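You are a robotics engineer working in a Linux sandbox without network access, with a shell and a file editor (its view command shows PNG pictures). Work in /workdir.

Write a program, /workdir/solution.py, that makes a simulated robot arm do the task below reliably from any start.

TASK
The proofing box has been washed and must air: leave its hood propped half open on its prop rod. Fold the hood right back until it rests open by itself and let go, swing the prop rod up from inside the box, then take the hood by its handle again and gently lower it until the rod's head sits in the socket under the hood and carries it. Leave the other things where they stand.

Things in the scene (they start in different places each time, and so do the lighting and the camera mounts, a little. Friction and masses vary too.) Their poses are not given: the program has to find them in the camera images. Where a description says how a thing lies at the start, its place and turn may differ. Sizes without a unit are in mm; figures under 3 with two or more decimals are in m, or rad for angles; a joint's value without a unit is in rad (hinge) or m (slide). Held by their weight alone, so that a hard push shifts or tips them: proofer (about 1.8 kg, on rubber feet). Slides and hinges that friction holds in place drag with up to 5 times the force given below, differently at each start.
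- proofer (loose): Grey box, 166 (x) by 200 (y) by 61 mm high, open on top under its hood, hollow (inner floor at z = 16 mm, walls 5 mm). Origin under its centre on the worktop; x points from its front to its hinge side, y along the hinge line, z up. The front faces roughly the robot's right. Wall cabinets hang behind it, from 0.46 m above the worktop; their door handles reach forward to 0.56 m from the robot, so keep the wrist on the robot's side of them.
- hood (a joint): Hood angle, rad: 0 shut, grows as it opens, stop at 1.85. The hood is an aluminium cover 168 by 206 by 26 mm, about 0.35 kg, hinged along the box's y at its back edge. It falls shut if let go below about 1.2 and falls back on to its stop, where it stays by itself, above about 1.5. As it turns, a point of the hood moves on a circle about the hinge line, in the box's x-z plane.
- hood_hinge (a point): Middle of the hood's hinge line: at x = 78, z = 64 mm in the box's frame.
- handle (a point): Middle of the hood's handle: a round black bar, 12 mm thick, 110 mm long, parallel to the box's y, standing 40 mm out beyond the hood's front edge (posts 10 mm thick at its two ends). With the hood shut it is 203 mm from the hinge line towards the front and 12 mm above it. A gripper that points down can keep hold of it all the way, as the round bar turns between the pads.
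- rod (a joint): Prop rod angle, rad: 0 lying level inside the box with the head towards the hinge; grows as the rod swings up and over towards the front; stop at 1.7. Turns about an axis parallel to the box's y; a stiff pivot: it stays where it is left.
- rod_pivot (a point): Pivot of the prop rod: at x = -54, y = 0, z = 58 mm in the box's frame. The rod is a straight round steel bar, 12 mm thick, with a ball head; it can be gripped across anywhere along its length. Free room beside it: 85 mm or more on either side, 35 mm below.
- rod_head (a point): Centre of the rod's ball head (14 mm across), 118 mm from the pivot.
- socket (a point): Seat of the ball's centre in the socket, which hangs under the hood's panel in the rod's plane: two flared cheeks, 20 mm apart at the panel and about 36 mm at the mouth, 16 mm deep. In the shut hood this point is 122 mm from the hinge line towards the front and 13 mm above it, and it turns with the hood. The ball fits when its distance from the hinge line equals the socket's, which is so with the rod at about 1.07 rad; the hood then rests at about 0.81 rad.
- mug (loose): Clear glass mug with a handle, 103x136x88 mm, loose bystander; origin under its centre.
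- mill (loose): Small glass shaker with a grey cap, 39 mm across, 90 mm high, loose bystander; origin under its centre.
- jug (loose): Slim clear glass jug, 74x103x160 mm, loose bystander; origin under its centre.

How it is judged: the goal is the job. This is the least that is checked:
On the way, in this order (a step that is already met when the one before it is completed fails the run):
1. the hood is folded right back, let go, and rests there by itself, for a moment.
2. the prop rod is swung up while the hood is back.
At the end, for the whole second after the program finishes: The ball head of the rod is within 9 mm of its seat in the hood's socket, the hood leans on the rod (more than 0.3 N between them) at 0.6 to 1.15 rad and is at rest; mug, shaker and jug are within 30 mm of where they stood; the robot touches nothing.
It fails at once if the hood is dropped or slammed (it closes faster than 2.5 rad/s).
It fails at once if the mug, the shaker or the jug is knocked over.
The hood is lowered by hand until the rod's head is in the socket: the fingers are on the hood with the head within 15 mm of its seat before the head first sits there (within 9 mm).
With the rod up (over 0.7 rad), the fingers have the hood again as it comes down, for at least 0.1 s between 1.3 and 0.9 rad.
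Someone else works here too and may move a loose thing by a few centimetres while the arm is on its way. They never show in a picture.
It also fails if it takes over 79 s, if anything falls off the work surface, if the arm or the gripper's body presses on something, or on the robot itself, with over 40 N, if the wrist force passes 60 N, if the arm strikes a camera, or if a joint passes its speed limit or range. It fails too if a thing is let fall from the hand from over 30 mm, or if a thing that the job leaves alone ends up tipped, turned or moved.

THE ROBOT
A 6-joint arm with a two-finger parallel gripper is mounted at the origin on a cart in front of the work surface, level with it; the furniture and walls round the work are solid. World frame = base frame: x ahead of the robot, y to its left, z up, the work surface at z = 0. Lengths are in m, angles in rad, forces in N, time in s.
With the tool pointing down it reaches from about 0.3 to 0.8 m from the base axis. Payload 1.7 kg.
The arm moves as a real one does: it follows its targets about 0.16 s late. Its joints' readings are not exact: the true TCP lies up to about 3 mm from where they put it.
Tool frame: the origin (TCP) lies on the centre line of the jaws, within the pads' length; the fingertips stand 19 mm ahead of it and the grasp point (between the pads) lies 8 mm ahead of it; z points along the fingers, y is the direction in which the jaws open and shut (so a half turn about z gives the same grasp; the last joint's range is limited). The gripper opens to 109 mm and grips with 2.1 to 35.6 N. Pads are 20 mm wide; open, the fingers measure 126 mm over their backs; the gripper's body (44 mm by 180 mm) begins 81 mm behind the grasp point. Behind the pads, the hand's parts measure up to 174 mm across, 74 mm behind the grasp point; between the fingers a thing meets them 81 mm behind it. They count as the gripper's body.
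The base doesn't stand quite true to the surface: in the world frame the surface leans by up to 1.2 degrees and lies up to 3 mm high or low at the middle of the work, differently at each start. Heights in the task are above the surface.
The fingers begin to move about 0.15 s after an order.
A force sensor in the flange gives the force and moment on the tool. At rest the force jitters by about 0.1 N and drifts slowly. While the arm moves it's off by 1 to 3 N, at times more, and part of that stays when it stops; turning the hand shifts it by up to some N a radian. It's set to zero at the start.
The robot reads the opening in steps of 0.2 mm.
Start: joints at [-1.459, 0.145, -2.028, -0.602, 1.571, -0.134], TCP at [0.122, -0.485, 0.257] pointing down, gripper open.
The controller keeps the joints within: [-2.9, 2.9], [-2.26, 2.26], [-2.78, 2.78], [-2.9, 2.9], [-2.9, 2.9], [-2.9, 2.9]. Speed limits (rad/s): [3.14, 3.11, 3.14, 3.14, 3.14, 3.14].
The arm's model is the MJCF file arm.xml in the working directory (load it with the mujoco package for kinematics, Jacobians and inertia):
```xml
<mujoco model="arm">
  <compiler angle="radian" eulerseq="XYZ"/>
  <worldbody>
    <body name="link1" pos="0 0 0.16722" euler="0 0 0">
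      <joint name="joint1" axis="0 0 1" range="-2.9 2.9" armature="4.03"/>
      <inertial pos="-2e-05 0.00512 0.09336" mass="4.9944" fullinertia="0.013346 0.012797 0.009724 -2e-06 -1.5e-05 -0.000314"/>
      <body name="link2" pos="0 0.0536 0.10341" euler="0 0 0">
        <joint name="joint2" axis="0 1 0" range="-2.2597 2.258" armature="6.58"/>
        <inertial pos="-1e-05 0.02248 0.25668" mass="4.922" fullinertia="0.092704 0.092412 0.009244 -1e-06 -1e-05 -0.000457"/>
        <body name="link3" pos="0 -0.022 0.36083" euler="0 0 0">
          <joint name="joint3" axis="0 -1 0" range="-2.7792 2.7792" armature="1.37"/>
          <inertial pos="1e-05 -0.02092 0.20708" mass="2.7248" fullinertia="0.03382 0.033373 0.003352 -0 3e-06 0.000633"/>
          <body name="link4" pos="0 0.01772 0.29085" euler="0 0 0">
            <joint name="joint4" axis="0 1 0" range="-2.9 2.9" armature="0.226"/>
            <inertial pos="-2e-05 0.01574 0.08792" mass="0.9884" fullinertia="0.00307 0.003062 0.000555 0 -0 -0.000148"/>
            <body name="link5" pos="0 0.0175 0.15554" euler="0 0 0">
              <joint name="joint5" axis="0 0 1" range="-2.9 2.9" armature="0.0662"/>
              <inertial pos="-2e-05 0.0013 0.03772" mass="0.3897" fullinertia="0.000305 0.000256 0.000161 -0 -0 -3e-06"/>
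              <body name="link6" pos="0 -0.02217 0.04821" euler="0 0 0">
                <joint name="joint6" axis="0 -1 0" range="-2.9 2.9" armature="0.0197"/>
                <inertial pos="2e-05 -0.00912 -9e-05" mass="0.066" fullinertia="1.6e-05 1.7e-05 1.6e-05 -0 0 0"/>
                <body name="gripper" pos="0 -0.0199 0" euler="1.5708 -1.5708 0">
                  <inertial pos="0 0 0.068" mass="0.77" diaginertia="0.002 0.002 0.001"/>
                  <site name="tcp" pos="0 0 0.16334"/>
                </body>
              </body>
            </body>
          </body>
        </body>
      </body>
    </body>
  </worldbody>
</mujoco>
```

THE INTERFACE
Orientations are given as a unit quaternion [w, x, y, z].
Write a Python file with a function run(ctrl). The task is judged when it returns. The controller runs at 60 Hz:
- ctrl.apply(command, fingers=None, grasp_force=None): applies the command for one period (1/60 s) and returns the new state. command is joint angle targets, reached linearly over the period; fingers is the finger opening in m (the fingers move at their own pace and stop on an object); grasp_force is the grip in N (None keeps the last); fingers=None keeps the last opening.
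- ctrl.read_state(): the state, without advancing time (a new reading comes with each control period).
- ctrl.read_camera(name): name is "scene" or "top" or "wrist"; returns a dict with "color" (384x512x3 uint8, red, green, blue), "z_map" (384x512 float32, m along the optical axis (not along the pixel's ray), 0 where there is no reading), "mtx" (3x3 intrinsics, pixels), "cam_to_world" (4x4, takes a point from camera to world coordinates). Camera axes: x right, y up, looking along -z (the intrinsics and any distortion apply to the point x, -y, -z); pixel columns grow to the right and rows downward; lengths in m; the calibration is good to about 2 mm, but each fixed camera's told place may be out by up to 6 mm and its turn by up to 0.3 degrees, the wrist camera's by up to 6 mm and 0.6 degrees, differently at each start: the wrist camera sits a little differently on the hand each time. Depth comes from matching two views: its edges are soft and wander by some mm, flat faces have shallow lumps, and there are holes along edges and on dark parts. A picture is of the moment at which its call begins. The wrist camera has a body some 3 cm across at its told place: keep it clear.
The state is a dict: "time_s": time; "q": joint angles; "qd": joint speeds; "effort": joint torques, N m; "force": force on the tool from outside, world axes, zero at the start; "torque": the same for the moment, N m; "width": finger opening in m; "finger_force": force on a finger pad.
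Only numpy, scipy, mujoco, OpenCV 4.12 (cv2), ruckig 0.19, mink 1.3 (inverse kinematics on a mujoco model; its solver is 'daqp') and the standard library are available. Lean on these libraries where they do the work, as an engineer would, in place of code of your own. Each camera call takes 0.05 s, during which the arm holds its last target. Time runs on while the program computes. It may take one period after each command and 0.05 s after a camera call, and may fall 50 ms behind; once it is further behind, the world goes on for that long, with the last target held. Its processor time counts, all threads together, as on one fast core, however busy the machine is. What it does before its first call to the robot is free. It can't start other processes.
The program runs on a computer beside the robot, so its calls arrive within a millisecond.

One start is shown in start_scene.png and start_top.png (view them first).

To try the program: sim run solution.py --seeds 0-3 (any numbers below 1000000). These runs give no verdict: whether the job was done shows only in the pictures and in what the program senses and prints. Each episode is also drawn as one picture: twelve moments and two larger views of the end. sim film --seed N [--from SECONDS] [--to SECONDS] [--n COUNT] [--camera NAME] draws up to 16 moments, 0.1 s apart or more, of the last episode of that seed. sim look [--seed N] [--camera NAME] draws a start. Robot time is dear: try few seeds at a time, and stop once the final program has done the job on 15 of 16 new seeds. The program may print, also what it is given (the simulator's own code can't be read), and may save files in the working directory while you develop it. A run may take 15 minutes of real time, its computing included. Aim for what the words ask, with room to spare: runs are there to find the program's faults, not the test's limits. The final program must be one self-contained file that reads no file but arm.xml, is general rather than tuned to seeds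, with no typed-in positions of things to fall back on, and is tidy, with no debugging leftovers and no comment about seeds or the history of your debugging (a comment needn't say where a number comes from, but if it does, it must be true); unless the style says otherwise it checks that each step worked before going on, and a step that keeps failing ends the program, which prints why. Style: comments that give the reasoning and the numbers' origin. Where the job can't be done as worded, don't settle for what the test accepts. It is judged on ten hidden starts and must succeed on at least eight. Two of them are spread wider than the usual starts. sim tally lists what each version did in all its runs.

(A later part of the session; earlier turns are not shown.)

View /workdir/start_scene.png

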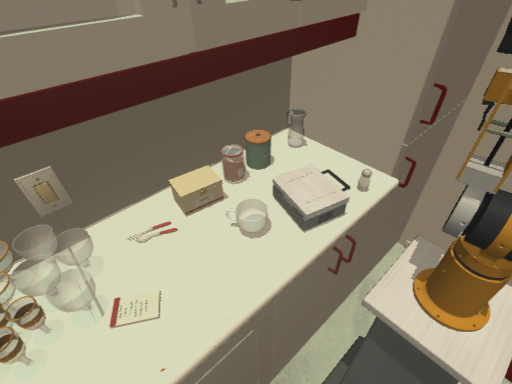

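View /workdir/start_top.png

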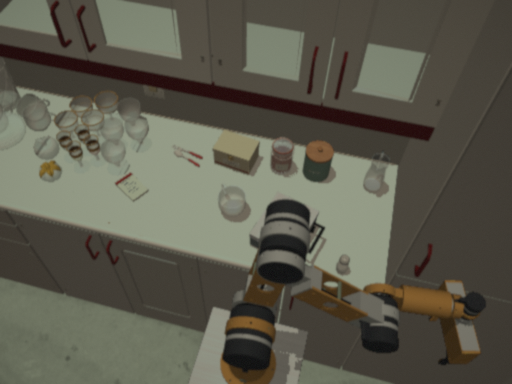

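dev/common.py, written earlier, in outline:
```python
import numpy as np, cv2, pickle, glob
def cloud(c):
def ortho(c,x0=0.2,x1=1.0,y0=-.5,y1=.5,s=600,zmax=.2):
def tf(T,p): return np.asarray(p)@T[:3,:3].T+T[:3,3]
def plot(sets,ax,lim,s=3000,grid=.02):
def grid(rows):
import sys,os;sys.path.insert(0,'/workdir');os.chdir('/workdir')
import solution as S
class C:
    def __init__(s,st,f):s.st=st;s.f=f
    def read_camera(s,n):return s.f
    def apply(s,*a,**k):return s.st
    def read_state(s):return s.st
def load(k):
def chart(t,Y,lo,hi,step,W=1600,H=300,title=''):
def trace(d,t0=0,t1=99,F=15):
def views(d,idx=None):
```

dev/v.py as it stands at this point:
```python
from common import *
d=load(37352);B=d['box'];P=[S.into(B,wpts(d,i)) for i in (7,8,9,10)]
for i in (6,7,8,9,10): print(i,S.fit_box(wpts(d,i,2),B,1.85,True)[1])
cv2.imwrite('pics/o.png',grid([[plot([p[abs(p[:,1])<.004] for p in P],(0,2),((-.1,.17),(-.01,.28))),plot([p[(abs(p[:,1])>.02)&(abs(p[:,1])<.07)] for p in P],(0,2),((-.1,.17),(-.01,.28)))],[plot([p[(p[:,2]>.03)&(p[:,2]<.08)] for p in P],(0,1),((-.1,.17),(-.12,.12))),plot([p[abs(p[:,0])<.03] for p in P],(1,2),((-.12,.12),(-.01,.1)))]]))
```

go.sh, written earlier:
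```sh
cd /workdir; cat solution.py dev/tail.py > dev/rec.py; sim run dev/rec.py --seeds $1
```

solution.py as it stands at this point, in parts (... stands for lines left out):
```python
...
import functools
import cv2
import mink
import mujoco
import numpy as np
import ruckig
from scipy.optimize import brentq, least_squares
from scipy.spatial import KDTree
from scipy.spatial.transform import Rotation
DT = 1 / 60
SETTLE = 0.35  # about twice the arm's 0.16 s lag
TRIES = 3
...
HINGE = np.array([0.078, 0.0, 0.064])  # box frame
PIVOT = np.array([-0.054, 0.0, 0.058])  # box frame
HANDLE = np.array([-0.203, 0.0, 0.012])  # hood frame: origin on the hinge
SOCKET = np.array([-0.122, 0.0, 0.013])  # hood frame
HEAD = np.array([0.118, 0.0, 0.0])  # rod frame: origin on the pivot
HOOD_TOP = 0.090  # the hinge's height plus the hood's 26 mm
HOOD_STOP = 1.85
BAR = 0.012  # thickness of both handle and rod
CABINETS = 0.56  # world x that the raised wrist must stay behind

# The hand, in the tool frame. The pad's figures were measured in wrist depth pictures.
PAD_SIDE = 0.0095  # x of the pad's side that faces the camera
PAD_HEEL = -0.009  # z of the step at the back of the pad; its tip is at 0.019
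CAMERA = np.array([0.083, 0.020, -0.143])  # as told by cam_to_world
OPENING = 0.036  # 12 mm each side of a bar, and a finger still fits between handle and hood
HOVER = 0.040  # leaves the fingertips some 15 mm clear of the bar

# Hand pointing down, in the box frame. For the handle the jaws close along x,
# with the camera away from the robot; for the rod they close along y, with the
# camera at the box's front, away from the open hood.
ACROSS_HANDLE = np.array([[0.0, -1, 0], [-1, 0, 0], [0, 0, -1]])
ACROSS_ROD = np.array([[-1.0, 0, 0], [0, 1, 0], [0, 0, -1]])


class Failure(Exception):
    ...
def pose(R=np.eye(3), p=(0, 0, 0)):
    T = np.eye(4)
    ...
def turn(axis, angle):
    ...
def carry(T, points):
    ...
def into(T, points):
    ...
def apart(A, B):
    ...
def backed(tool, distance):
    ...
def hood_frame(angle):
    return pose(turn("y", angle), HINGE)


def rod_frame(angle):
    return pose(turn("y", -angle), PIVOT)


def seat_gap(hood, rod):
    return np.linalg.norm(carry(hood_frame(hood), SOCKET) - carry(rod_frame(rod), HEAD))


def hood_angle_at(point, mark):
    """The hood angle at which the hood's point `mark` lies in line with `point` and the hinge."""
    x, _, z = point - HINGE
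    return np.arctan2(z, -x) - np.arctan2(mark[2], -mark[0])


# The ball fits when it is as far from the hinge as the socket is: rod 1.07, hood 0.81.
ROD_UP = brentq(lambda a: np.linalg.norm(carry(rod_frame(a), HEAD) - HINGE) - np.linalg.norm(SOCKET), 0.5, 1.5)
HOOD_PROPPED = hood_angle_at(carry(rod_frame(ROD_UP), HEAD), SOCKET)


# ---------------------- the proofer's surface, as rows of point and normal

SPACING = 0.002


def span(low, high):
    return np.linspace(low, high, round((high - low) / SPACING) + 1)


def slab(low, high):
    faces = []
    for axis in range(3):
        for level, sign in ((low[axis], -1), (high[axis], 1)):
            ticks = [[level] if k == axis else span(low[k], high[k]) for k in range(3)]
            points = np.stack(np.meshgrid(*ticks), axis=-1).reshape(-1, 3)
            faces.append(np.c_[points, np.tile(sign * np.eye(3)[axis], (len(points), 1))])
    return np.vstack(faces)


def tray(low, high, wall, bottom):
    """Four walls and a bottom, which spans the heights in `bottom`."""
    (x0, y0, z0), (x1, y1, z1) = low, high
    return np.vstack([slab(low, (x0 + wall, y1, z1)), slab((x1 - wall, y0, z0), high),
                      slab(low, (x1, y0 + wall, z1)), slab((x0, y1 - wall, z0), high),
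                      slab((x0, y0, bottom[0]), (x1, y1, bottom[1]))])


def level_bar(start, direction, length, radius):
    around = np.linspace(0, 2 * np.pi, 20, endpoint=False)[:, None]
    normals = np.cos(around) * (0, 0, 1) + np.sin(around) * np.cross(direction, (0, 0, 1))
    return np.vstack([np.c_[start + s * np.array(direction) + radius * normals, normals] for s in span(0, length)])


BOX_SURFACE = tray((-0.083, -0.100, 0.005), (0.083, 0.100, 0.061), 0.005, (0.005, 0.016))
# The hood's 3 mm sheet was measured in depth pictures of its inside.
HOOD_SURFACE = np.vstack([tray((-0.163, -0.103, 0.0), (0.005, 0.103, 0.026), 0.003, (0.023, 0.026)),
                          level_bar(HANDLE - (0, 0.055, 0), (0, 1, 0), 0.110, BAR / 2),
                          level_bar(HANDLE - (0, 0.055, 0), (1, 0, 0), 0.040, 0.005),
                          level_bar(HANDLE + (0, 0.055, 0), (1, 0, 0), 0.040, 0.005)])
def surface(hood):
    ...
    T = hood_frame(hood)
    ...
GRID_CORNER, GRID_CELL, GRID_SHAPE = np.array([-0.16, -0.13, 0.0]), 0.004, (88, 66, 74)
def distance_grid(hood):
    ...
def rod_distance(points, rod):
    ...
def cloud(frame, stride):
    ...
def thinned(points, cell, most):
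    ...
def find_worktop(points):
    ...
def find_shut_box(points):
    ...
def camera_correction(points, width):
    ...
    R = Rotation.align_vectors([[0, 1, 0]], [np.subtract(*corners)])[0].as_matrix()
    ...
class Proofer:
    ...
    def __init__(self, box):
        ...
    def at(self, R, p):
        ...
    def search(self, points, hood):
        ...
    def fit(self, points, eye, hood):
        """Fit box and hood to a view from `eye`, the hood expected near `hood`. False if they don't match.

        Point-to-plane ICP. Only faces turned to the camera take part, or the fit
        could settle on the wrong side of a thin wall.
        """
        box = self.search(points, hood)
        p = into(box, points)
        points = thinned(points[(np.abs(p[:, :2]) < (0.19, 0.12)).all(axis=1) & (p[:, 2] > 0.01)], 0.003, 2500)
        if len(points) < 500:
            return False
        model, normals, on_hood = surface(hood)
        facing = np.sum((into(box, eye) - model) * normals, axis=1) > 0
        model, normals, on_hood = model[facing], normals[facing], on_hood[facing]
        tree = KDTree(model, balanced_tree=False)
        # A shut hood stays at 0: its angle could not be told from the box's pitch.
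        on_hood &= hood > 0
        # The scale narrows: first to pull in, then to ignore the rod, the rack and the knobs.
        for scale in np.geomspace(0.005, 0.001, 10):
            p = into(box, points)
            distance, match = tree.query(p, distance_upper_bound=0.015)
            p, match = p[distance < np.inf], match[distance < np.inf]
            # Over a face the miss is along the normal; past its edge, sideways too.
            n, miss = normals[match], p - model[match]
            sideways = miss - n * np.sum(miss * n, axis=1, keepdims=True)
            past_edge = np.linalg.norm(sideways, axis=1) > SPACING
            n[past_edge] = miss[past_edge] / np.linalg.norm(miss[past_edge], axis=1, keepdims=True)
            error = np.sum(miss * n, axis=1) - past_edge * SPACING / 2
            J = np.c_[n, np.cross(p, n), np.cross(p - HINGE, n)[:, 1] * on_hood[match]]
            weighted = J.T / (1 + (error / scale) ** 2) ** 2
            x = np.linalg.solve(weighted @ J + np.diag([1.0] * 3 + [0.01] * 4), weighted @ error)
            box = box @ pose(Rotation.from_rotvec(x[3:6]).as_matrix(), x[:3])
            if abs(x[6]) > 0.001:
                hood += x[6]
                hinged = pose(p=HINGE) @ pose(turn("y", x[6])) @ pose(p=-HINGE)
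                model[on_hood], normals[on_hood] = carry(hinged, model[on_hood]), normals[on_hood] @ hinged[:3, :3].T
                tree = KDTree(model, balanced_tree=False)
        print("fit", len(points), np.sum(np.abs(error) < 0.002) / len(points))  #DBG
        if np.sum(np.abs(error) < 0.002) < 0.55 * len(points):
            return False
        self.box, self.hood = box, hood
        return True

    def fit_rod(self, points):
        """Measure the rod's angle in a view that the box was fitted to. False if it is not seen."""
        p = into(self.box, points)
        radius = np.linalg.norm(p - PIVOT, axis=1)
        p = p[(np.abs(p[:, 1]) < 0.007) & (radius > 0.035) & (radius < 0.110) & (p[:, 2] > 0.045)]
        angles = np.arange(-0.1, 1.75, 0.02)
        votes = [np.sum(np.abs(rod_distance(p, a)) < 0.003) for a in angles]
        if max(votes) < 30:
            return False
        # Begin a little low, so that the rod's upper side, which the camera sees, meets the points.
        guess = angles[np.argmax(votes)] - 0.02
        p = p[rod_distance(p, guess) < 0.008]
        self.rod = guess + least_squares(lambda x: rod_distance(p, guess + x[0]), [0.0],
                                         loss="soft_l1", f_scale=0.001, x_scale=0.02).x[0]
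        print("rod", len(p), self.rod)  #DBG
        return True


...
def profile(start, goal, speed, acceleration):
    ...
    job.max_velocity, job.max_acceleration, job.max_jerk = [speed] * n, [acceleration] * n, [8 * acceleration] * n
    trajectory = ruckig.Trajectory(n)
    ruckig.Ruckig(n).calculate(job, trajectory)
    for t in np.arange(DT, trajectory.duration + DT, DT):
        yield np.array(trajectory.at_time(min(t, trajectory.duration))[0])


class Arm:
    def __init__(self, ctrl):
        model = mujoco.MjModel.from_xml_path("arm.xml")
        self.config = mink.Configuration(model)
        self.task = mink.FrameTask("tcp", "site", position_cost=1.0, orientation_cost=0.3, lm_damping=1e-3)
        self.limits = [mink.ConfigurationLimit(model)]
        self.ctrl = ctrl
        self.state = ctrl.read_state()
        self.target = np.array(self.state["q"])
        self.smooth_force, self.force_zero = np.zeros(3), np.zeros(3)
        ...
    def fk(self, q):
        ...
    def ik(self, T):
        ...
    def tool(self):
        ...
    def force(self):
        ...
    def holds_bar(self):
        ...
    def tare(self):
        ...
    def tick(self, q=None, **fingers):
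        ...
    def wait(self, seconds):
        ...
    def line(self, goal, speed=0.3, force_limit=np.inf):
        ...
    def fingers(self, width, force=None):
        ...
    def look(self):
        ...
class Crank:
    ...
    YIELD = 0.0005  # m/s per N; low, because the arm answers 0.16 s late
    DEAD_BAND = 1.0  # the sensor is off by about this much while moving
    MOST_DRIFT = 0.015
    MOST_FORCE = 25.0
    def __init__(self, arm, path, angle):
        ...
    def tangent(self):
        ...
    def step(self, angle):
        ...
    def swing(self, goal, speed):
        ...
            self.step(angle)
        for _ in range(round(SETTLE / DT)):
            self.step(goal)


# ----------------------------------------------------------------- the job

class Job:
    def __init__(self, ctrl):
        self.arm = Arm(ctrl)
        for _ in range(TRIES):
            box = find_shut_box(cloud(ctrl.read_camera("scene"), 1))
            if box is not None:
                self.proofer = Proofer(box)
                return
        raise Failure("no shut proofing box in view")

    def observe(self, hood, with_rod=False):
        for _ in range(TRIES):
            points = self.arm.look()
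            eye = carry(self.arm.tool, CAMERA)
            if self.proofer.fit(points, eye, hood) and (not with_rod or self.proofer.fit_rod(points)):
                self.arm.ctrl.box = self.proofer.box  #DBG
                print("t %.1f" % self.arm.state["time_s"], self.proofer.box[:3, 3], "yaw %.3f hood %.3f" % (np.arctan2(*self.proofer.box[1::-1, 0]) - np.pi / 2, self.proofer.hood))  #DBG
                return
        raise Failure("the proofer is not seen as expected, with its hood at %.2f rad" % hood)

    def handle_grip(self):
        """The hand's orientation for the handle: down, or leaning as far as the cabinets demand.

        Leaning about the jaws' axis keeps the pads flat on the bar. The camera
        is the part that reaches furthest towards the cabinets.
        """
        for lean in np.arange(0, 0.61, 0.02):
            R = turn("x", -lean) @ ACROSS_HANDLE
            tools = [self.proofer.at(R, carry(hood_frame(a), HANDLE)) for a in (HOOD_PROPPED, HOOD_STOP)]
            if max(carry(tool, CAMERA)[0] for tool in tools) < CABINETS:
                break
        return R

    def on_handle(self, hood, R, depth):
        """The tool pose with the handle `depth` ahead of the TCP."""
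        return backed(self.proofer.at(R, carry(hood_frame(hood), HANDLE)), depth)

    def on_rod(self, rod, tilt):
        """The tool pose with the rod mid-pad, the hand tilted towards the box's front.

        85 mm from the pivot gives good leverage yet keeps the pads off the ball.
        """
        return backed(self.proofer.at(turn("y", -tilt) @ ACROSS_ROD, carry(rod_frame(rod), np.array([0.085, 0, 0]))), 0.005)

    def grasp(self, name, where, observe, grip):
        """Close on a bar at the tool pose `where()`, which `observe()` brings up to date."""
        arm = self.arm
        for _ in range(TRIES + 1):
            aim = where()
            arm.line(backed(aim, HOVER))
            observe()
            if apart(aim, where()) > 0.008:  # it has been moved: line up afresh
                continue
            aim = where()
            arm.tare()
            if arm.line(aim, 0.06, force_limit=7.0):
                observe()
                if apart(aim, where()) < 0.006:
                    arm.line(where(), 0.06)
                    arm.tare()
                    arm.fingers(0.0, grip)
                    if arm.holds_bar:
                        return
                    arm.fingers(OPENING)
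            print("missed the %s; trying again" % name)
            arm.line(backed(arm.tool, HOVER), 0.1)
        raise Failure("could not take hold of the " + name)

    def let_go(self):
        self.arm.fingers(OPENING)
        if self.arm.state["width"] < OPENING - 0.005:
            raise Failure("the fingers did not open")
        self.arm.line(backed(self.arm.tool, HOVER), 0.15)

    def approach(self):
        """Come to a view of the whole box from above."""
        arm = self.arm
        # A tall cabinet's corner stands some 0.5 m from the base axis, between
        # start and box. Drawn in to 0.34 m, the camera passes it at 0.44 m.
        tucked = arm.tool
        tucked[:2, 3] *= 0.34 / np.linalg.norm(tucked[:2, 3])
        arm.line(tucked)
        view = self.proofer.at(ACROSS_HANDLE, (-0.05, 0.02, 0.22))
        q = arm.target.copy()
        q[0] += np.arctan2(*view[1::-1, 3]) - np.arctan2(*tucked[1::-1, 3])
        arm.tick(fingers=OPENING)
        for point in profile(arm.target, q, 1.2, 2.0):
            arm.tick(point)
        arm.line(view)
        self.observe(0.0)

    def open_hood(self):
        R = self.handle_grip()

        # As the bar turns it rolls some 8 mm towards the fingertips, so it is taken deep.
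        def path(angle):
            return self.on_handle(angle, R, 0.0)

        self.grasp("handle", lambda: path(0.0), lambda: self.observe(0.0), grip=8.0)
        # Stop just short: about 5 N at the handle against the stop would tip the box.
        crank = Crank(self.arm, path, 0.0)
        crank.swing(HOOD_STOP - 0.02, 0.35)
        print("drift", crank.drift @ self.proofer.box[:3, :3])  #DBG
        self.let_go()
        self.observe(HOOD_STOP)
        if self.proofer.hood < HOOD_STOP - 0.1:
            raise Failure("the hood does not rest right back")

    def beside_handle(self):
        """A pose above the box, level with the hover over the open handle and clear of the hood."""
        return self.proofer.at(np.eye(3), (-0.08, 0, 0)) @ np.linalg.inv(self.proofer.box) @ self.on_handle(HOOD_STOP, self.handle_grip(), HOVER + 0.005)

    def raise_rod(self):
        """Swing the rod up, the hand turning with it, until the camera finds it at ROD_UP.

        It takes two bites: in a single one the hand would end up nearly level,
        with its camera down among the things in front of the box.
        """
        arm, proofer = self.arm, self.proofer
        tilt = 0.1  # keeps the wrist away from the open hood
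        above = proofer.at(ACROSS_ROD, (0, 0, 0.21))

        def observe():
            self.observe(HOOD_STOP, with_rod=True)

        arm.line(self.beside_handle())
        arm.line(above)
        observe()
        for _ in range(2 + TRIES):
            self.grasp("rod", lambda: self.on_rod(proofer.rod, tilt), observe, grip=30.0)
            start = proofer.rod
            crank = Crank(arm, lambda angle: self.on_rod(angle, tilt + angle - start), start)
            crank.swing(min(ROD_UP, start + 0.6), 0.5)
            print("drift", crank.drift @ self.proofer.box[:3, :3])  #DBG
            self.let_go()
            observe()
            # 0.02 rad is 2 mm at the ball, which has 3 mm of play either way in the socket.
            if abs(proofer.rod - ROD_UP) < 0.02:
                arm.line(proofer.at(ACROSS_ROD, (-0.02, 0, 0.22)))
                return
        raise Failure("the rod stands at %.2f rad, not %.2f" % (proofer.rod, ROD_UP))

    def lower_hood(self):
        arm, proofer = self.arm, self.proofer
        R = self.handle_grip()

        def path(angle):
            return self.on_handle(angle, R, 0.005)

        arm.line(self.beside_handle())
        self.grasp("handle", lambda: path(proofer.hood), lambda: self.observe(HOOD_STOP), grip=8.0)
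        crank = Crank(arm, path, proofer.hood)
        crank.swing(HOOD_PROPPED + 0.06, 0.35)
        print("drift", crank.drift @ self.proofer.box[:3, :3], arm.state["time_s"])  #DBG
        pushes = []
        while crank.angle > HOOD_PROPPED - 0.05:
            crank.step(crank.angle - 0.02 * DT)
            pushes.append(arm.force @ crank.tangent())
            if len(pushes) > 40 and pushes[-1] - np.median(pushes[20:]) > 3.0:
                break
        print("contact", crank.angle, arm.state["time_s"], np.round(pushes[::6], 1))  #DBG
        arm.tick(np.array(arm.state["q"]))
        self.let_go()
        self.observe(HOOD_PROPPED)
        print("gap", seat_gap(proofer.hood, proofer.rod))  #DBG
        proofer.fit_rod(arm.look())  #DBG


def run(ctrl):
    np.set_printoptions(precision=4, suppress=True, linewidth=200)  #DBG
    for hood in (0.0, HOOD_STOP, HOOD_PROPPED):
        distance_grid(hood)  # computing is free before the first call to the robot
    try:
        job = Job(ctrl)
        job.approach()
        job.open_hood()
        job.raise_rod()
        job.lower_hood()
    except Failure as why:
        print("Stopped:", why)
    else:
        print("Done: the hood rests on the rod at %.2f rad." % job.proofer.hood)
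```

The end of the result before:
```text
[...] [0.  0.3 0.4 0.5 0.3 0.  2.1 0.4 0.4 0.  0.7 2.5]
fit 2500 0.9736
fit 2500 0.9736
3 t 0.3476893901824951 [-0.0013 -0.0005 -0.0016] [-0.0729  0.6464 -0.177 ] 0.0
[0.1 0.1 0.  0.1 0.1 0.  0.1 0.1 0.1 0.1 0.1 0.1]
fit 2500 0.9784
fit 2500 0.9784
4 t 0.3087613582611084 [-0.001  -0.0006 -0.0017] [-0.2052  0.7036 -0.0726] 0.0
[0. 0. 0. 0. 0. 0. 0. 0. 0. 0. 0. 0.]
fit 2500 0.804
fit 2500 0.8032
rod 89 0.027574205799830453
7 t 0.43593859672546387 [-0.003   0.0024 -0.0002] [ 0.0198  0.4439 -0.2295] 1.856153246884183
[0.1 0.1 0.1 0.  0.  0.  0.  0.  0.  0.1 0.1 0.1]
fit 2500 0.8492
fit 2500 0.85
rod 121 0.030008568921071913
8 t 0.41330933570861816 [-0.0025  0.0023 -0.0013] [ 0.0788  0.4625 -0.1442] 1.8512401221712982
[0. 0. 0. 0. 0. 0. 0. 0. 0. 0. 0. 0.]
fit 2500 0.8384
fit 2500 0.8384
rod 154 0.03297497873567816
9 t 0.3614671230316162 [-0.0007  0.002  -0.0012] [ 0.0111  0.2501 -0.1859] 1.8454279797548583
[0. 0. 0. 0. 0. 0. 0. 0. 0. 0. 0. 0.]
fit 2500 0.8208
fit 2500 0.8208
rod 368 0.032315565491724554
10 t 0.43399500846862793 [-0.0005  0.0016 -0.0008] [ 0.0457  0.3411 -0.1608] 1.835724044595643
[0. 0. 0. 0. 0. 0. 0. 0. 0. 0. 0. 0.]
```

```bash
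cd /workdir; bash dev/go.sh 0-1
```

```text
seed 0: ran (47.18 s, 0.11 s of it while the program computed)
  peaks (forces smoothed over 0.04 s; joint_speed as a share of its limit): {'wrist_N': 8.59, 'joint_speed': 0.43}
  printed:
    fit 2500 0.96
    t 4.0 [ 0.4552 -0.0255 -0.0011] yaw -0.173 hood 0.000
    fit 2500 0.9784
    t 5.4 [ 0.4544 -0.0239 -0.0011] yaw -0.150 hood 0.000
    fit 2500 0.9796
    t 6.7 [ 0.4547 -0.0238 -0.0012] yaw -0.148 hood 0.000
    drift [-0.0043  0.001   0.0059]
    fit 2500 0.8032
    t 15.0 [ 0.4518 -0.0258  0.0003] yaw -0.152 hood 1.857
    fit 2500 0.8332
    rod 183 0.032415199743936626
    t 17.7 [ 0.4529 -0.0239 -0.0005] yaw -0.152 hood 1.845
    fit 2500 0.8504
    rod 463 0.031883267039874014
    t 19.0 [ 0.4531 -0.0234 -0.0001] yaw -0.152 hood 1.829
    fit 2500 0.8576
    rod 727 0.032833845016822384
    t 20.3 [ 0.4534 -0.0233  0.0001] yaw -0.152 hood 1.843
    drift [ 0.0006 -0.0013  0.0011]
    fit 2500 0.8868
    rod 434 0.6315288529813111
    t 24.8 [ 0.4522 -0.0217 -0.0006] yaw -0.147 hood 1.848
    fit 2500 0.8176
    rod 440 0.6303741179388539
    t 26.1 [ 0.4529 -0.0234 -0.0004] yaw -0.152 hood 1.840
    fit 2500 0.8332
    rod 734 0.6332575683718223
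    t 27.4 [ 0.4532 -0.0233 -0.0002] yaw -0.152 hood 1.826
    drift [ 0.0004 -0.001   0.0012]
    fit 2500 0.8732
    rod 437 1.0694616813713402
    t 31.6 [ 0.4523 -0.0219 -0.0007] yaw -0.149 hood 1.849
    fit 2500 0.8216
    t 35.2 [ 0.4515 -0.0256  0.0003] yaw -0.153 hood 1.855
    fit 2500 0.8176
    t 36.4 [ 0.452  -0.0254  0.0003] yaw -0.153 hood 1.855
    drift [ 0.0004 -0.0004 -0.0003] 40.8083
    contact 0.8080049479569369 43.8417 [ 0.5  0.5  0.5  0.4  0.3  0.4  0.3  0.2  0.2 -0.   0.2  0.2  0.1  0.1  0.1  0.   0.  -0.   0.1  0.2  0.2  0.2  0.1  0.3  0.2  0.   0.1  0.2  0.5  1.8  3.1]
    fit 2500 0.85
    t 45.4 [ 0.4526 -0.0242 -0.001 ] yaw -0.154 hood 0.804
    gap 0.0006269984625710848
    Done: the hood rests on the rod at 0.80 rad.
    key 37352
seed 1: ran (47.5 s)
  peaks (forces smoothed over 0.04 s; joint_speed as a share of its limit): {'wrist_N': 8.73, 'joint_speed': 0.44}
  printed:
    fit 2500 0.9144
    t 4.4 [0.4804 0.0792 0.0002] yaw 0.171 hood 0.000
    fit 2500 0.9808
    t 5.7 [0.4791 0.0799 0.0002] yaw 0.188 hood 0.000
    fit 2381 0.9752204955900882
    t 7.0 [0.4793 0.0801 0.0001] yaw 0.189 hood 0.000
    drift [-0.003   0.0019  0.0054]
    fit 2500 0.8248
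    t 15.3 [0.4771 0.0777 0.0016] yaw 0.185 hood 1.854
    fit 2500 0.8288
    rod 182 0.009860896568618698
    t 18.0 [0.4773 0.08   0.0008] yaw 0.186 hood 1.844
    fit 2500 0.8424
    rod 456 0.011407131771266708
    t 19.3 [0.4776 0.0802 0.0009] yaw 0.187 hood 1.827
    fit 2500 0.8312
    rod 713 0.012188143300484209
    t 20.6 [0.4778 0.0806 0.001 ] yaw 0.187 hood 1.864
    drift [ 0.     -0.0007  0.0007]
    fit 2500 0.8848
    rod 438 0.5983566362492291
    t 25.0 [0.4762 0.0818 0.0007] yaw 0.191 hood 1.845
    fit 2500 0.8068
    rod 443 0.5980165541032179
    t 26.4 [0.4772 0.0803 0.0008] yaw 0.188 hood 1.834
    fit 2500 0.8052
    rod 717 0.5982996589858425
    t 27.6 [0.4775 0.0803 0.0008] yaw 0.187 hood 1.828
    drift [ 0.0004 -0.0009  0.0007]
    fit 2500 0.8676
    rod 438 1.0688816535503844
    t 31.8 [0.4761 0.0815 0.0005] yaw 0.190 hood 1.847
    fit 2500 0.826
    t 35.5 [0.4772 0.0777 0.0016] yaw 0.185 hood 1.853
    fit 2500 0.8268
    t 36.8 [0.4772 0.0781 0.0016] yaw 0.185 hood 1.855
    drift [ 0.0003 -0.0009  0.0001] 41.1333
    contact 0.8080049479569369 44.1667 [0.6 0.6 0.8 0.7 0.7 0.5 0.7 0.6 0.6 0.6 0.7 0.5 0.6 0.6 0.5 0.5 0.5 0.2 0.3 0.3 0.4 0.6 0.5 0.3 0.4 0.3 0.2 0.3 0.6 2.  3.4]
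    fit 2500 0.8292
    t 45.7 [0.4775 0.0789 0.0002] yaw 0.185 hood 0.801
    gap 0.0009192360162977378
    Done: the hood rests on the rod at 0.80 rad.
    key 9612
seed 0 drawn, picture: /workdir/pics/film_9_0.png
seed 1 drawn, picture: /workdir/pics/film_9_1.png
2 run
```

```bash
cd /workdir/dev; cat > v.py <<'E'
from common import *
d=load(sys.argv[1])
cv2.imwrite('pics/o.png',np.vstack([trace(d,6,16,10),trace(d,19,32,10)[:400],trace(d,35,47,10)[:400]]))
E
python v.py 9612
```

View /workdir/pics/o.png

View /workdir/pics/film_9_1.png

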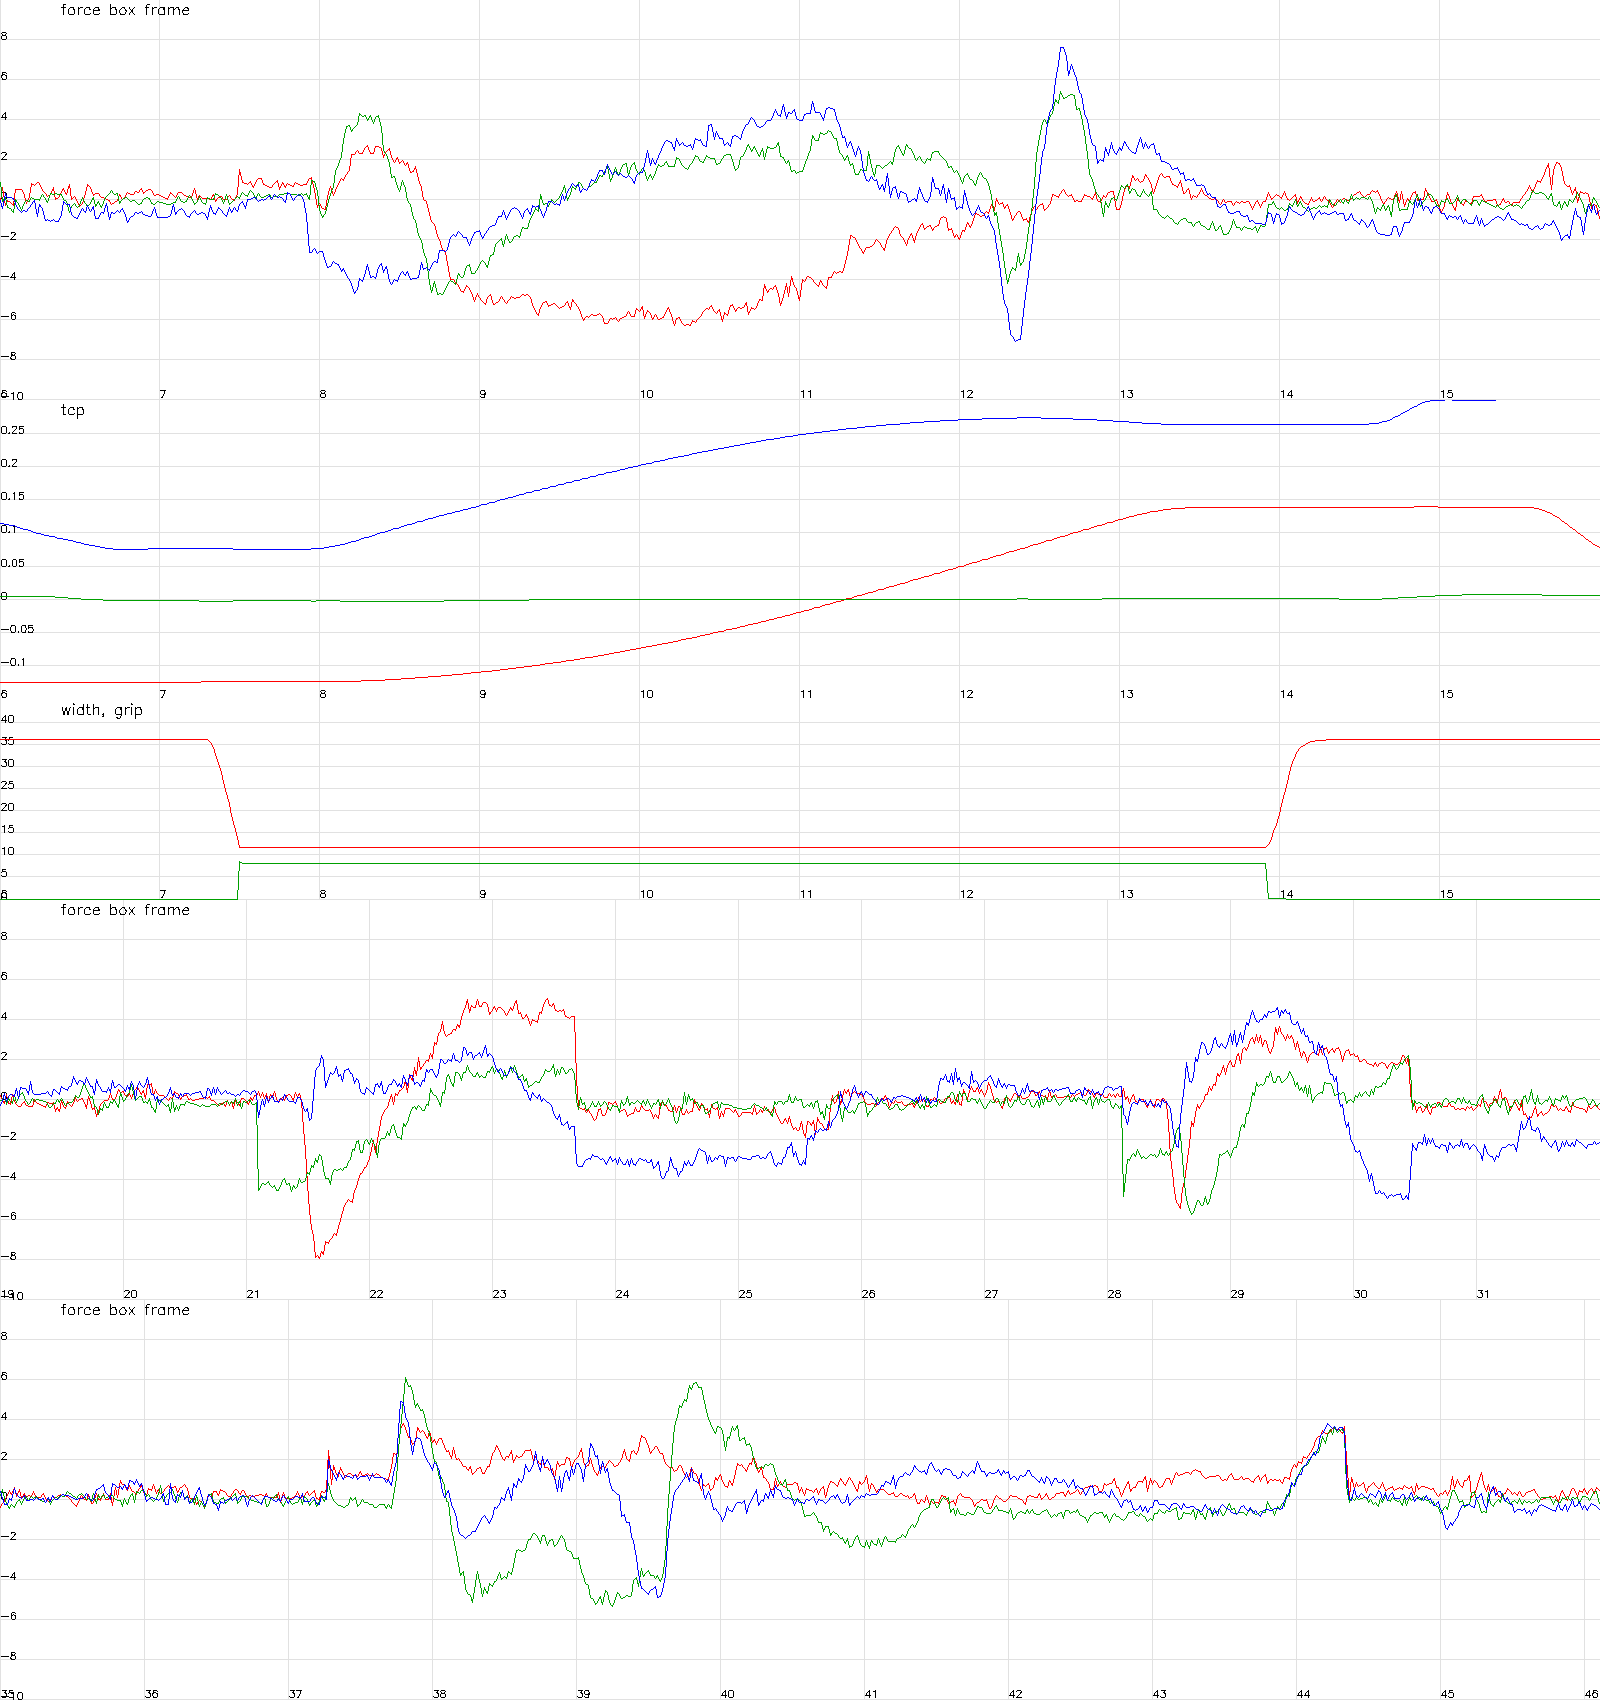

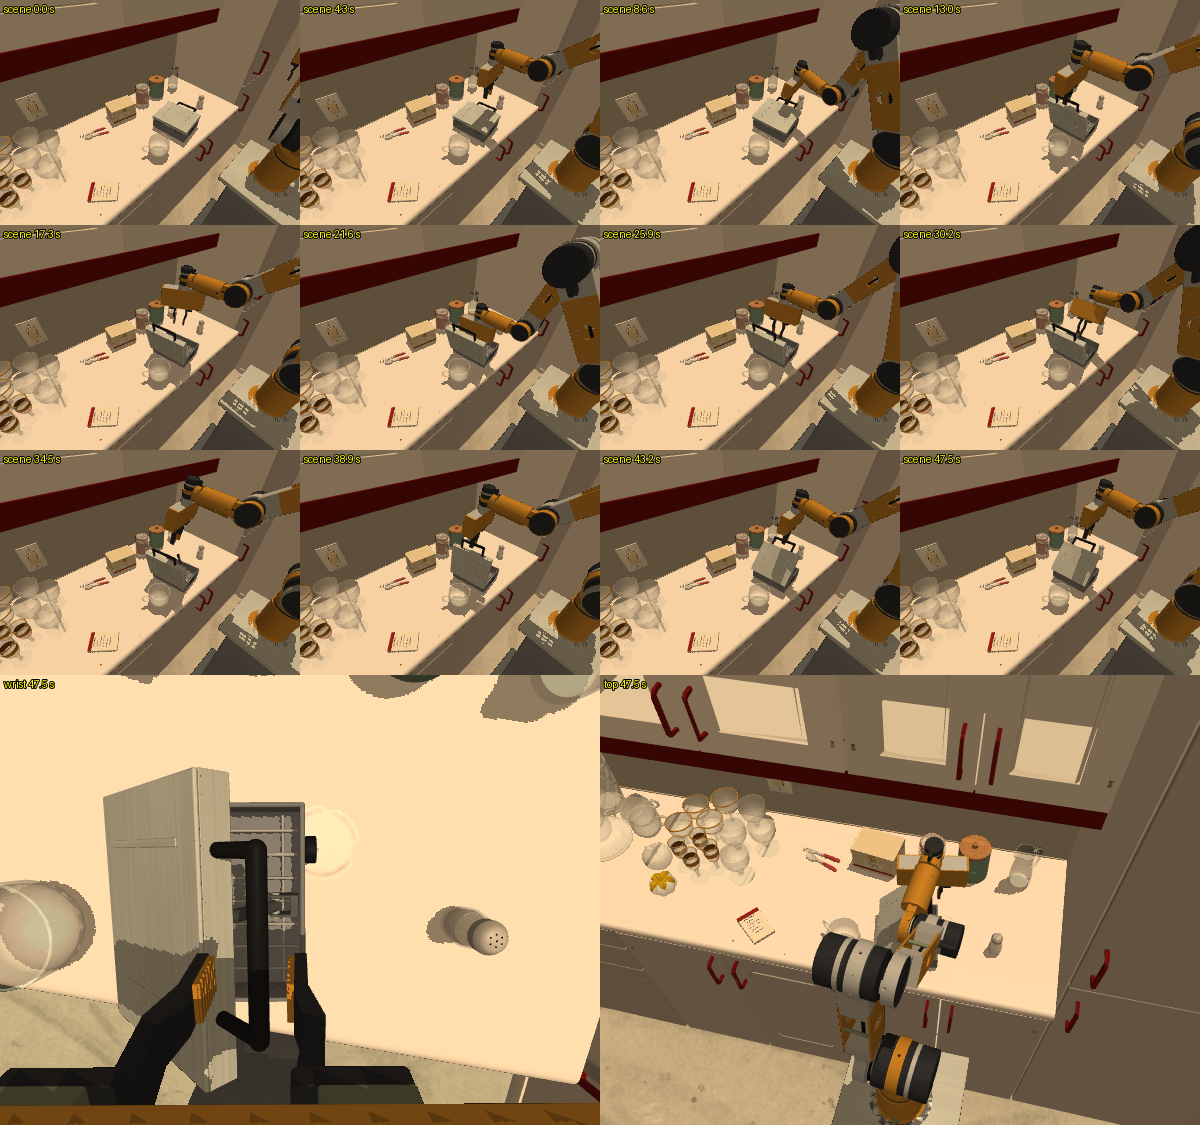

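```bash
cd /workdir; python - <<'E'
s=open('solution.py').read()
s=''.join(l for l in s.splitlines(True) if '#DBG' not in l)
def rep(a,b):
    global s
    assert s.count(a)==1,a
    s=s.replace(a,b)
rep("HOVER = 0.040  # leaves the fingertips some 15 mm clear of the bar","HOVER = 0.050  # leaves the fingertips 25 mm over a bar and 17 mm over the shut hood")
rep("OPENING = 0.036  # 12 mm each side of a bar, and a finger still fits between handle and hood\n",
"""OPENING = 0.036  # 12 mm each side of a bar, and a finger still fits between handle and hood
HANDLE_GRIP = 10.0  # firm enough for the hood's 2 N at the handle, light enough for the bar to turn
ROD_GRIP = 30.0  # the rod must not turn in the pads
""")
rep("grip=30.0","ROD_GRIP")
rep('''def hood_angle_at(point, mark):
    """The hood angle at which the hood's point `mark` lies in line with `point` and the hinge."""
    x, _, z = point - HINGE
    return np.arctan2(z, -x) - np.arctan2(mark[2], -mark[0])


''','''def elevation(offset):
    """The angle of an offset from the hinge, measured as the hood's is."""
    return np.arctan2(offset[2], -offset[0])


''')
rep("hood_angle_at(carry(rod_frame(ROD_UP), HEAD), SOCKET)","elevation(carry(rod_frame(ROD_UP), HEAD) - HINGE) - elevation(SOCKET)")
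rep('''def seat_gap(hood, rod):
''','''def seat_gap(hood, rod):
    """How far the rod's head is from its seat."""
''')
rep('''def slab(low, high):
''','''def slab(low, high):
    """The six faces of a block with these corners."""
''')
rep('''length, radius):
''','''length, radius):
    """The side of a round bar that runs level along `direction`."""
''')
rep('''        if np.sum(np.abs(error) < 0.002) < 0.55''','''        # A good fit explains some 80 % of the points or more, to within 2 mm.
        if np.sum(np.abs(error) < 0.002) < 0.55''')
rep('''            weighted = J.T / (1 + (error / scale) ** 2) ** 2
''','''            weighted = J.T / (1 + (error / scale) ** 2) ** 2
            # Shift, turn and hood angle; slight damping holds whatever the view does not pin down.
''')
rep('''        radius = np.linalg.norm(p - PIVOT, axis=1)
''','''        radius = np.linalg.norm(p - PIVOT, axis=1)
        # Only the plain shaft: not the pivot's bracket, the ball, or the rack on the box's floor.
''')
rep('''        # Begin a little low, so that the rod's upper side, which the camera sees, meets the points.
        guess = angles[np.argmax(votes)] - 0.02
''','''        # The points lie on the rod's upper side, so begin a little low.
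        guess = angles[np.argmax(votes)] - 0.02
''')
rep('''class Arm:
''','''class Arm:
    """Motion, fingers, force sensor and wrist camera."""

''')
a=s.index("class Job:")
s=s[:a]+'''class Job:
    """The steps of the task. Each checks its result and raises Failure if it cannot get it."""

    def __init__(self, ctrl):
        self.arm = Arm(ctrl)
        self.view = None  # the latest points that the proofer was fitted to
        for _ in range(TRIES):
            box = find_shut_box(cloud(ctrl.read_camera("scene"), 1))
            if box is not None:
                self.proofer = Proofer(box)
                return
        raise Failure("no shut proofing box in view")

    def observe(self, hood, with_rod=False):
        for _ in range(TRIES):
            self.view = self.arm.look()
            eye = carry(self.arm.tool, CAMERA)
            if self.proofer.fit(self.view, eye, hood) and (not with_rod or self.proofer.fit_rod(self.view)):
                return
        raise Failure("the proofer is not seen as expected, with its hood at %.2f rad" % hood)

    def handle_orientation(self):
        """Pointing down, or leaning towards the robot as far as the wall cabinets demand.

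        Leaning about the jaws' axis keeps the pads flat on the bar. The camera
        is the part that reaches furthest towards the cabinets.
        """
        for lean in np.arange(0, 0.61, 0.02):
            R = turn("x", -lean) @ ACROSS_HANDLE
            tools = [self.on_handle(hood, R, 0.0) for hood in (HOOD_PROPPED, HOOD_STOP)]
            if max(carry(tool, CAMERA)[0] for tool in tools) < CABINETS:
                break
        return R

    def free_place_on_handle(self):
        """Where along the shut handle the outer finger has room: the shaker may stand close by."""
        x, y, z = into(self.proofer.box, self.view).T
        handle_x = HINGE[0] + HANDLE[0]
        others = (x < handle_x - BAR) & (z > 0.045)  # in front of the handle and as high as the fingertips

        def crowding(along):
            return np.sum(others & (x > handle_x - OPENING / 2 - 0.020) & (np.abs(y - along) < 0.020))

        return min((0.0, 0.025, -0.025), key=lambda along: crowding(along) // 20)  # stray points don't count

    def on_handle(self, hood, R, depth, along=0.0):
        """The tool pose with the handle `depth` ahead of the TCP, taken `along` from its middle."""
        return backed(self.proofer.at(R, carry(hood_frame(hood), HANDLE + (0, along, 0))), depth)

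    def on_rod(self, rod, tilt):
        """The tool pose with the rod mid-pad, the hand tilted towards the box's front."""
        spot = np.array([0.085, 0, 0])  # good leverage, yet the pads stay off the ball
        return backed(self.proofer.at(turn("y", -tilt) @ ACROSS_ROD, carry(rod_frame(rod), spot)), 0.005)

    def before_open_handle(self):
        """A way point 80 mm in front of the open handle, from which the hand can turn and sink."""
        hover = self.on_handle(HOOD_STOP, self.handle_orientation(), HOVER)
        return pose(p=-0.08 * self.proofer.box[:3, 0]) @ hover

    def grasp(self, name, where, observe, grip):
        """Close on a bar at the tool pose `where()`, which `observe()` brings up to date.

        The box may be moved at any time, so it is looked at from just above
        and once more with the fingers on either side of the bar.
        """
        arm = self.arm
        for _ in range(TRIES + 1):
            aim = where()
            arm.line(backed(aim, HOVER))
            observe()
            if apart(aim, where()) > 0.008:
                print("The %s is not where it was; lining up again." % name)
                continue
            aim = where()
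            arm.tare()
            if arm.line(aim, 0.06, force_limit=7.0):  # twice the sensor's error in motion
                observe()
                if apart(aim, where()) < 0.006:
                    arm.line(where(), 0.06)
                    arm.tare()
                    arm.fingers(0.0, grip)
                    if arm.holds_bar:
                        return
                    arm.fingers(OPENING)
            print("Missed the %s; trying again." % name)
            arm.line(backed(arm.tool, HOVER), 0.1)
        raise Failure("could not take hold of the " + name)

    def let_go(self):
        self.arm.fingers(OPENING)
        if self.arm.state["width"] < OPENING - 0.005:
            raise Failure("the fingers did not open")
        self.arm.line(backed(self.arm.tool, HOVER), 0.15)

    def approach(self):
        """Come to a view of the whole box from above."""
        arm = self.arm
        # In the scene pictures a tall cabinet's corner stands 0.5 m from the base axis,
        # between start and box. With the TCP drawn in to 0.34 m, the camera passes at 0.44 m.
        tucked = arm.tool
        tucked[:2, 3] *= 0.34 / np.linalg.norm(tucked[:2, 3])
        arm.line(tucked)
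        overview = self.proofer.at(ACROSS_HANDLE, (-0.05, 0.02, 0.22))
        facing = arm.target.copy()
        facing[0] += np.arctan2(overview[1, 3], overview[0, 3]) - np.arctan2(tucked[1, 3], tucked[0, 3])
        arm.tick(fingers=OPENING)
        for q in profile(arm.target, facing, 1.2, 2.0):
            arm.tick(q)
        arm.line(overview)
        self.observe(0.0)

    def open_hood(self):
        # The turning bar rolls up to 8 mm towards the fingertips (its 6 mm radius times the
        # 1.35 rad up to the balance point), so it is taken deep, at the TCP.
        def where():
            return self.on_handle(0.0, self.handle_orientation(), 0.0, self.free_place_on_handle())

        self.grasp("handle", where, lambda: self.observe(0.0), HANDLE_GRIP)
        R, along = self.handle_orientation(), self.free_place_on_handle()
        # Stop just short: some 5 N at the handle against the stop would tip the box.
        Crank(self.arm, lambda hood: self.on_handle(hood, R, 0.0, along), 0.0).swing(HOOD_STOP - 0.02, 0.35)
        self.let_go()
        self.observe(HOOD_STOP)
        if self.proofer.hood < HOOD_STOP - 0.1:
            raise Failure("the hood rests at %.2f rad, not right back" % self.proofer.hood)

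    def raise_rod(self):
        """Swing the rod up, the hand turning with it, until the camera finds it at ROD_UP.

        It takes two bites: in a single one the hand would end up nearly level,
        with its camera down among the things in front of the box.
        """
        arm, proofer = self.arm, self.proofer
        tilt = 0.1  # keeps the wrist away from the open hood

        def observe():
            self.observe(HOOD_STOP, with_rod=True)

        def over_box():
            return proofer.at(ACROSS_ROD, (-0.01, 0, 0.215))  # the fingertips clear the raised rod

        arm.line(self.before_open_handle())
        arm.line(over_box())
        observe()
        for _ in range(1 + TRIES):
            self.grasp("rod", lambda: self.on_rod(proofer.rod, tilt), observe, ROD_GRIP)
            start = proofer.rod
            crank = Crank(arm, lambda rod: self.on_rod(rod, tilt + rod - start), start)
            crank.swing(min(ROD_UP, start + 0.6), 0.5)
            self.let_go()
            observe()
            # 0.025 rad is 3 mm at the ball, the play it has either way at the socket's narrowest.
            if abs(proofer.rod - ROD_UP) < 0.025:
                arm.line(over_box())
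                return
        raise Failure("the rod stands at %.2f rad, not %.2f" % (proofer.rod, ROD_UP))

    def lower_hood(self):
        arm, proofer = self.arm, self.proofer
        arm.line(self.before_open_handle())
        R = self.handle_orientation()

        def path(hood):
            return self.on_handle(hood, R, 0.005)  # mid-pad: on this way the bar rolls a little each way

        self.grasp("handle", lambda: path(proofer.hood), lambda: self.observe(HOOD_STOP), HANDLE_GRIP)
        crank = Crank(arm, path, proofer.hood)
        crank.swing(HOOD_PROPPED + 0.06, 0.35)
        self.feel_for_seat(crank)
        self.let_go()
        self.observe(HOOD_PROPPED)
        gap = seat_gap(proofer.hood, proofer.rod)
        if gap > 0.007:
            raise Failure("the rod's head ended %.0f mm from its seat" % (1000 * gap))

    def feel_for_seat(self, crank):
        """Creep down until the rod carries the hood. On failure the fingers keep hold of it."""
        arm, pushes = self.arm, []
        while crank.angle > HOOD_PROPPED - 0.05:
            crank.step(crank.angle - 0.02 * DT)  # 4 mm/s: the arm's lag then overshoots by under 1 mm
            pushes.append(arm.force @ crank.tangent())
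            if len(pushes) < 40:  # let the sensor settle, then take its level in free motion
                continue
            rise = pushes[-1] - np.median(pushes[20:])
            # The hood weighs about 1.2 N at the handle here: with twice that, the rod has all of it.
            if rise > 2.5 and seat_gap(crank.angle, self.proofer.rod) < 0.005:
                arm.tick(np.array(arm.state["q"]))
                return
            if rise > 8.0:
                raise Failure("the hood met something above its seat")
        raise Failure("the hood did not come to rest on the rod")


def run(ctrl):
    for hood in (0.0, HOOD_STOP, HOOD_PROPPED):
        distance_grid(hood)  # computing is free before the first call to the robot
    try:
        job = Job(ctrl)
        job.approach()
        job.open_hood()
        job.raise_rod()
        job.lower_hood()
    except Failure as why:
        print("Stopped:", why)
    else:
        hood, rod = job.proofer.hood, job.proofer.rod
        print("Done: hood at %.3f rad on the rod at %.3f rad, head %.1f mm from its seat."
              % (hood, rod, 1000 * seat_gap(hood, rod)))
'''
open('solution.py','w').write(s)

t=open('dev/tail.py').read()
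t=t.replace("def run(ctrl):\n    r=_Rec(ctrl)","""_obs=Job.observe
_last=[None]
def _o(s,hood,with_rod=False):
    _obs(s,hood,with_rod);P=s.proofer;c=s.arm.ctrl
    if c.box is None: print('box',P.box[:3,3].round(3),'yaw %.2f'%(np.arctan2(*P.box[1::-1,0])-np.pi/2),'lean %.2f'%np.arccos(-s.handle_orientation()[2,2]),'along',s.free_place_on_handle(),'camfix',s.arm.camera_fix[:3,3].round(4))
    elif apart(c.box,P.box)>.004: print('  t %.1f box moved'%s.arm.state['time_s'],(P.box-c.box)[:3,3].round(4))
    c.box=P.box
Job.observe=_o
_sw=Crank.swing
def _s(s,g,v):
    _sw(s,g,v);print('  swing to %.2f t %.1f drift'%(g,s.arm.state['time_s']),(s.drift@s.arm.ctrl.box[:3,:3]*1000).round(1))
Crank.swing=_s
_ff=Job.feel_for_seat
def _f(s,c):
    _ff(s,c);print('  seat at %.3f'%c.angle)
Job.feel_for_seat=_f
def run(ctrl):
    r=_Rec(ctrl)""")
open('dev/tail.py','w').write(t)
E
bash dev/go.sh 2-7
```

```text
seed 2: ran (48.38 s, 0.35 s of it while the program computed)
  peaks (forces smoothed over 0.04 s; joint_speed as a share of its limit): {'wrist_N': 10.18, 'joint_speed': 0.42}
  printed:
    box [ 0.469  0.088 -0.003] yaw 0.23 lean 0.04 along 0.0 camfix [ 0.0051 -0.0019  0.0008]
      swing to 1.83 t 14.0 drift [-4.4  1.6  6.6]
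      swing to 0.62 t 24.1 drift [-0.  -0.8  0.8]
      swing to 1.07 t 31.2 drift [ 0.3 -1.   0.4]
      swing to 0.87 t 42.3 drift [-0.  -0.4 -0.4]
      seat at 0.806
    Done: hood at 0.799 rad on the rod at 1.062 rad, head 1.4 mm from its seat.
    key 64200
seed 3: ran (48.24 s, 0.39 s of it while the program computed)
  peaks (forces smoothed over 0.04 s; joint_speed as a share of its limit): {'wrist_N': 9.75, 'joint_speed': 0.43}
  printed:
    box [ 0.469  0.157 -0.007] yaw 0.07 lean 0.00 along 0.0 camfix [ 0.0006 -0.001   0.0038]
      swing to 1.83 t 14.1 drift [-4.3  0.5  6.3]
      swing to 0.61 t 24.3 drift [0.1 1.  0.6]
      swing to 1.07 t 31.3 drift [ 0.  -0.2  0.3]
      t 36.5 box moved [-0.0004 -0.0044  0.001 ]
      swing to 0.87 t 42.4 drift [ 1.   0.1 -0.5]
      seat at 0.812
    Done: hood at 0.805 rad on the rod at 1.069 rad, head 0.5 mm from its seat.
    key 48384
seed 4: ran (48.43 s, 0.46 s of it while the program computed)
  peaks (forces smoothed over 0.04 s; joint_speed as a share of its limit): {'wrist_N': 9.09, 'joint_speed': 0.48}
  printed:
    box [0.458 0.034 0.003] yaw -0.23 lean 0.12 along 0.0 camfix [ 0.0002 -0.001  -0.0031]
      swing to 1.83 t 13.8 drift [-3.8  1.   7.2]
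      swing to 0.63 t 23.9 drift [-0.7  0.2  0.3]
      swing to 1.07 t 31.0 drift [ 0.1 -0.2  0.1]
      t 36.2 box moved [-0.0003 -0.0042  0.0014]
      swing to 0.87 t 42.1 drift [ 0.4  0.  -0.7]
      seat at 0.802
    Done: hood at 0.799 rad on the rod at 1.071 rad, head 1.1 mm from its seat.
    key 31543
seed 5: ran (48.18 s, 0.22 s of it while the program computed)
  peaks (forces smoothed over 0.04 s; joint_speed as a share of its limit): {'wrist_N': 9.41, 'joint_speed': 0.42}
  printed:
    box [ 0.448  0.063 -0.004] yaw -0.05 lean 0.00 along 0.0 camfix [-0.0032 -0.0023 -0.0013]
      swing to 1.83 t 13.8 drift [-5.   0.3  7.3]
      t 15.4 box moved [-0.0018 -0.0033  0.0019]
      swing to 0.60 t 23.8 drift [-0.9  0.7  0.1]
      swing to 1.07 t 30.9 drift [ 0.3 -1.1  0.9]
      t 36.1 box moved [ 0.0014 -0.0046  0.0016]
      swing to 0.87 t 42.0 drift [ 0.7 -0.  -0.3]
      seat at 0.807
    Done: hood at 0.803 rad on the rod at 1.069 rad, head 0.7 mm from its seat.
    key 6522
seed 6: ran (47.98 s, 0.33 s of it while the program computed)
  peaks (forces smoothed over 0.04 s; joint_speed as a share of its limit): {'wrist_N': 10.58, 'joint_speed': 0.42}
  printed:
    box [0.442 0.029 0.002] yaw 0.24 lean 0.00 along 0.0 camfix [ 0.0013 -0.0027  0.0058]
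      swing to 1.83 t 13.8 drift [-2.9  1.3  4.4]
      swing to 0.64 t 23.9 drift [ 1.6 -0.5  1.5]
      swing to 1.07 t 30.9 drift [ 0.7 -1.1  1.1]
      t 36.1 box moved [ 0.0002 -0.0042  0.0007]
      swing to 0.87 t 42.0 drift [ 0.4 -1.3 -0.5]
      seat at 0.810
    Done: hood at 0.807 rad on the rod at 1.059 rad, head 0.8 mm from its seat.
    key 13088
seed 7: ran (49.34 s, 0.47 s of it while the program computed)
  peaks (forces smoothed over 0.04 s; joint_speed as a share of its limit): {'wrist_N': 8.13, 'joint_speed': 0.43}
  printed:
    box [0.475 0.263 0.001] yaw 0.23 lean 0.10 along 0.0 camfix [0.0013 0.0004 0.0029]
      swing to 1.83 t 14.4 drift [-4.2  0.5  6.6]
      t 15.9 box moved [-0.0033 -0.0022  0.001 ]
      swing to 0.61 t 24.5 drift [-0.5  1.7  0.2]
      swing to 1.07 t 31.6 drift [0.  0.3 0. ]
      swing to 0.87 t 42.7 drift [-0.1  0.2 -1.9]
      seat at 0.795
    Done: hood at 0.799 rad on the rod at 1.068 rad, head 1.1 mm from its seat.
    key 32480
seed 2 drawn, picture: /workdir/pics/film_15_2.png
seed 3 drawn, picture: /workdir/pics/film_15_3.png
seed 4 drawn, picture: /workdir/pics/film_15_4.png
seed 5 drawn, picture: /workdir/pics/film_15_5.png
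seed 6 drawn, picture: /workdir/pics/film_15_6.png
seed 7 drawn, picture: /workdir/pics/film_15_7.png
6 run
```

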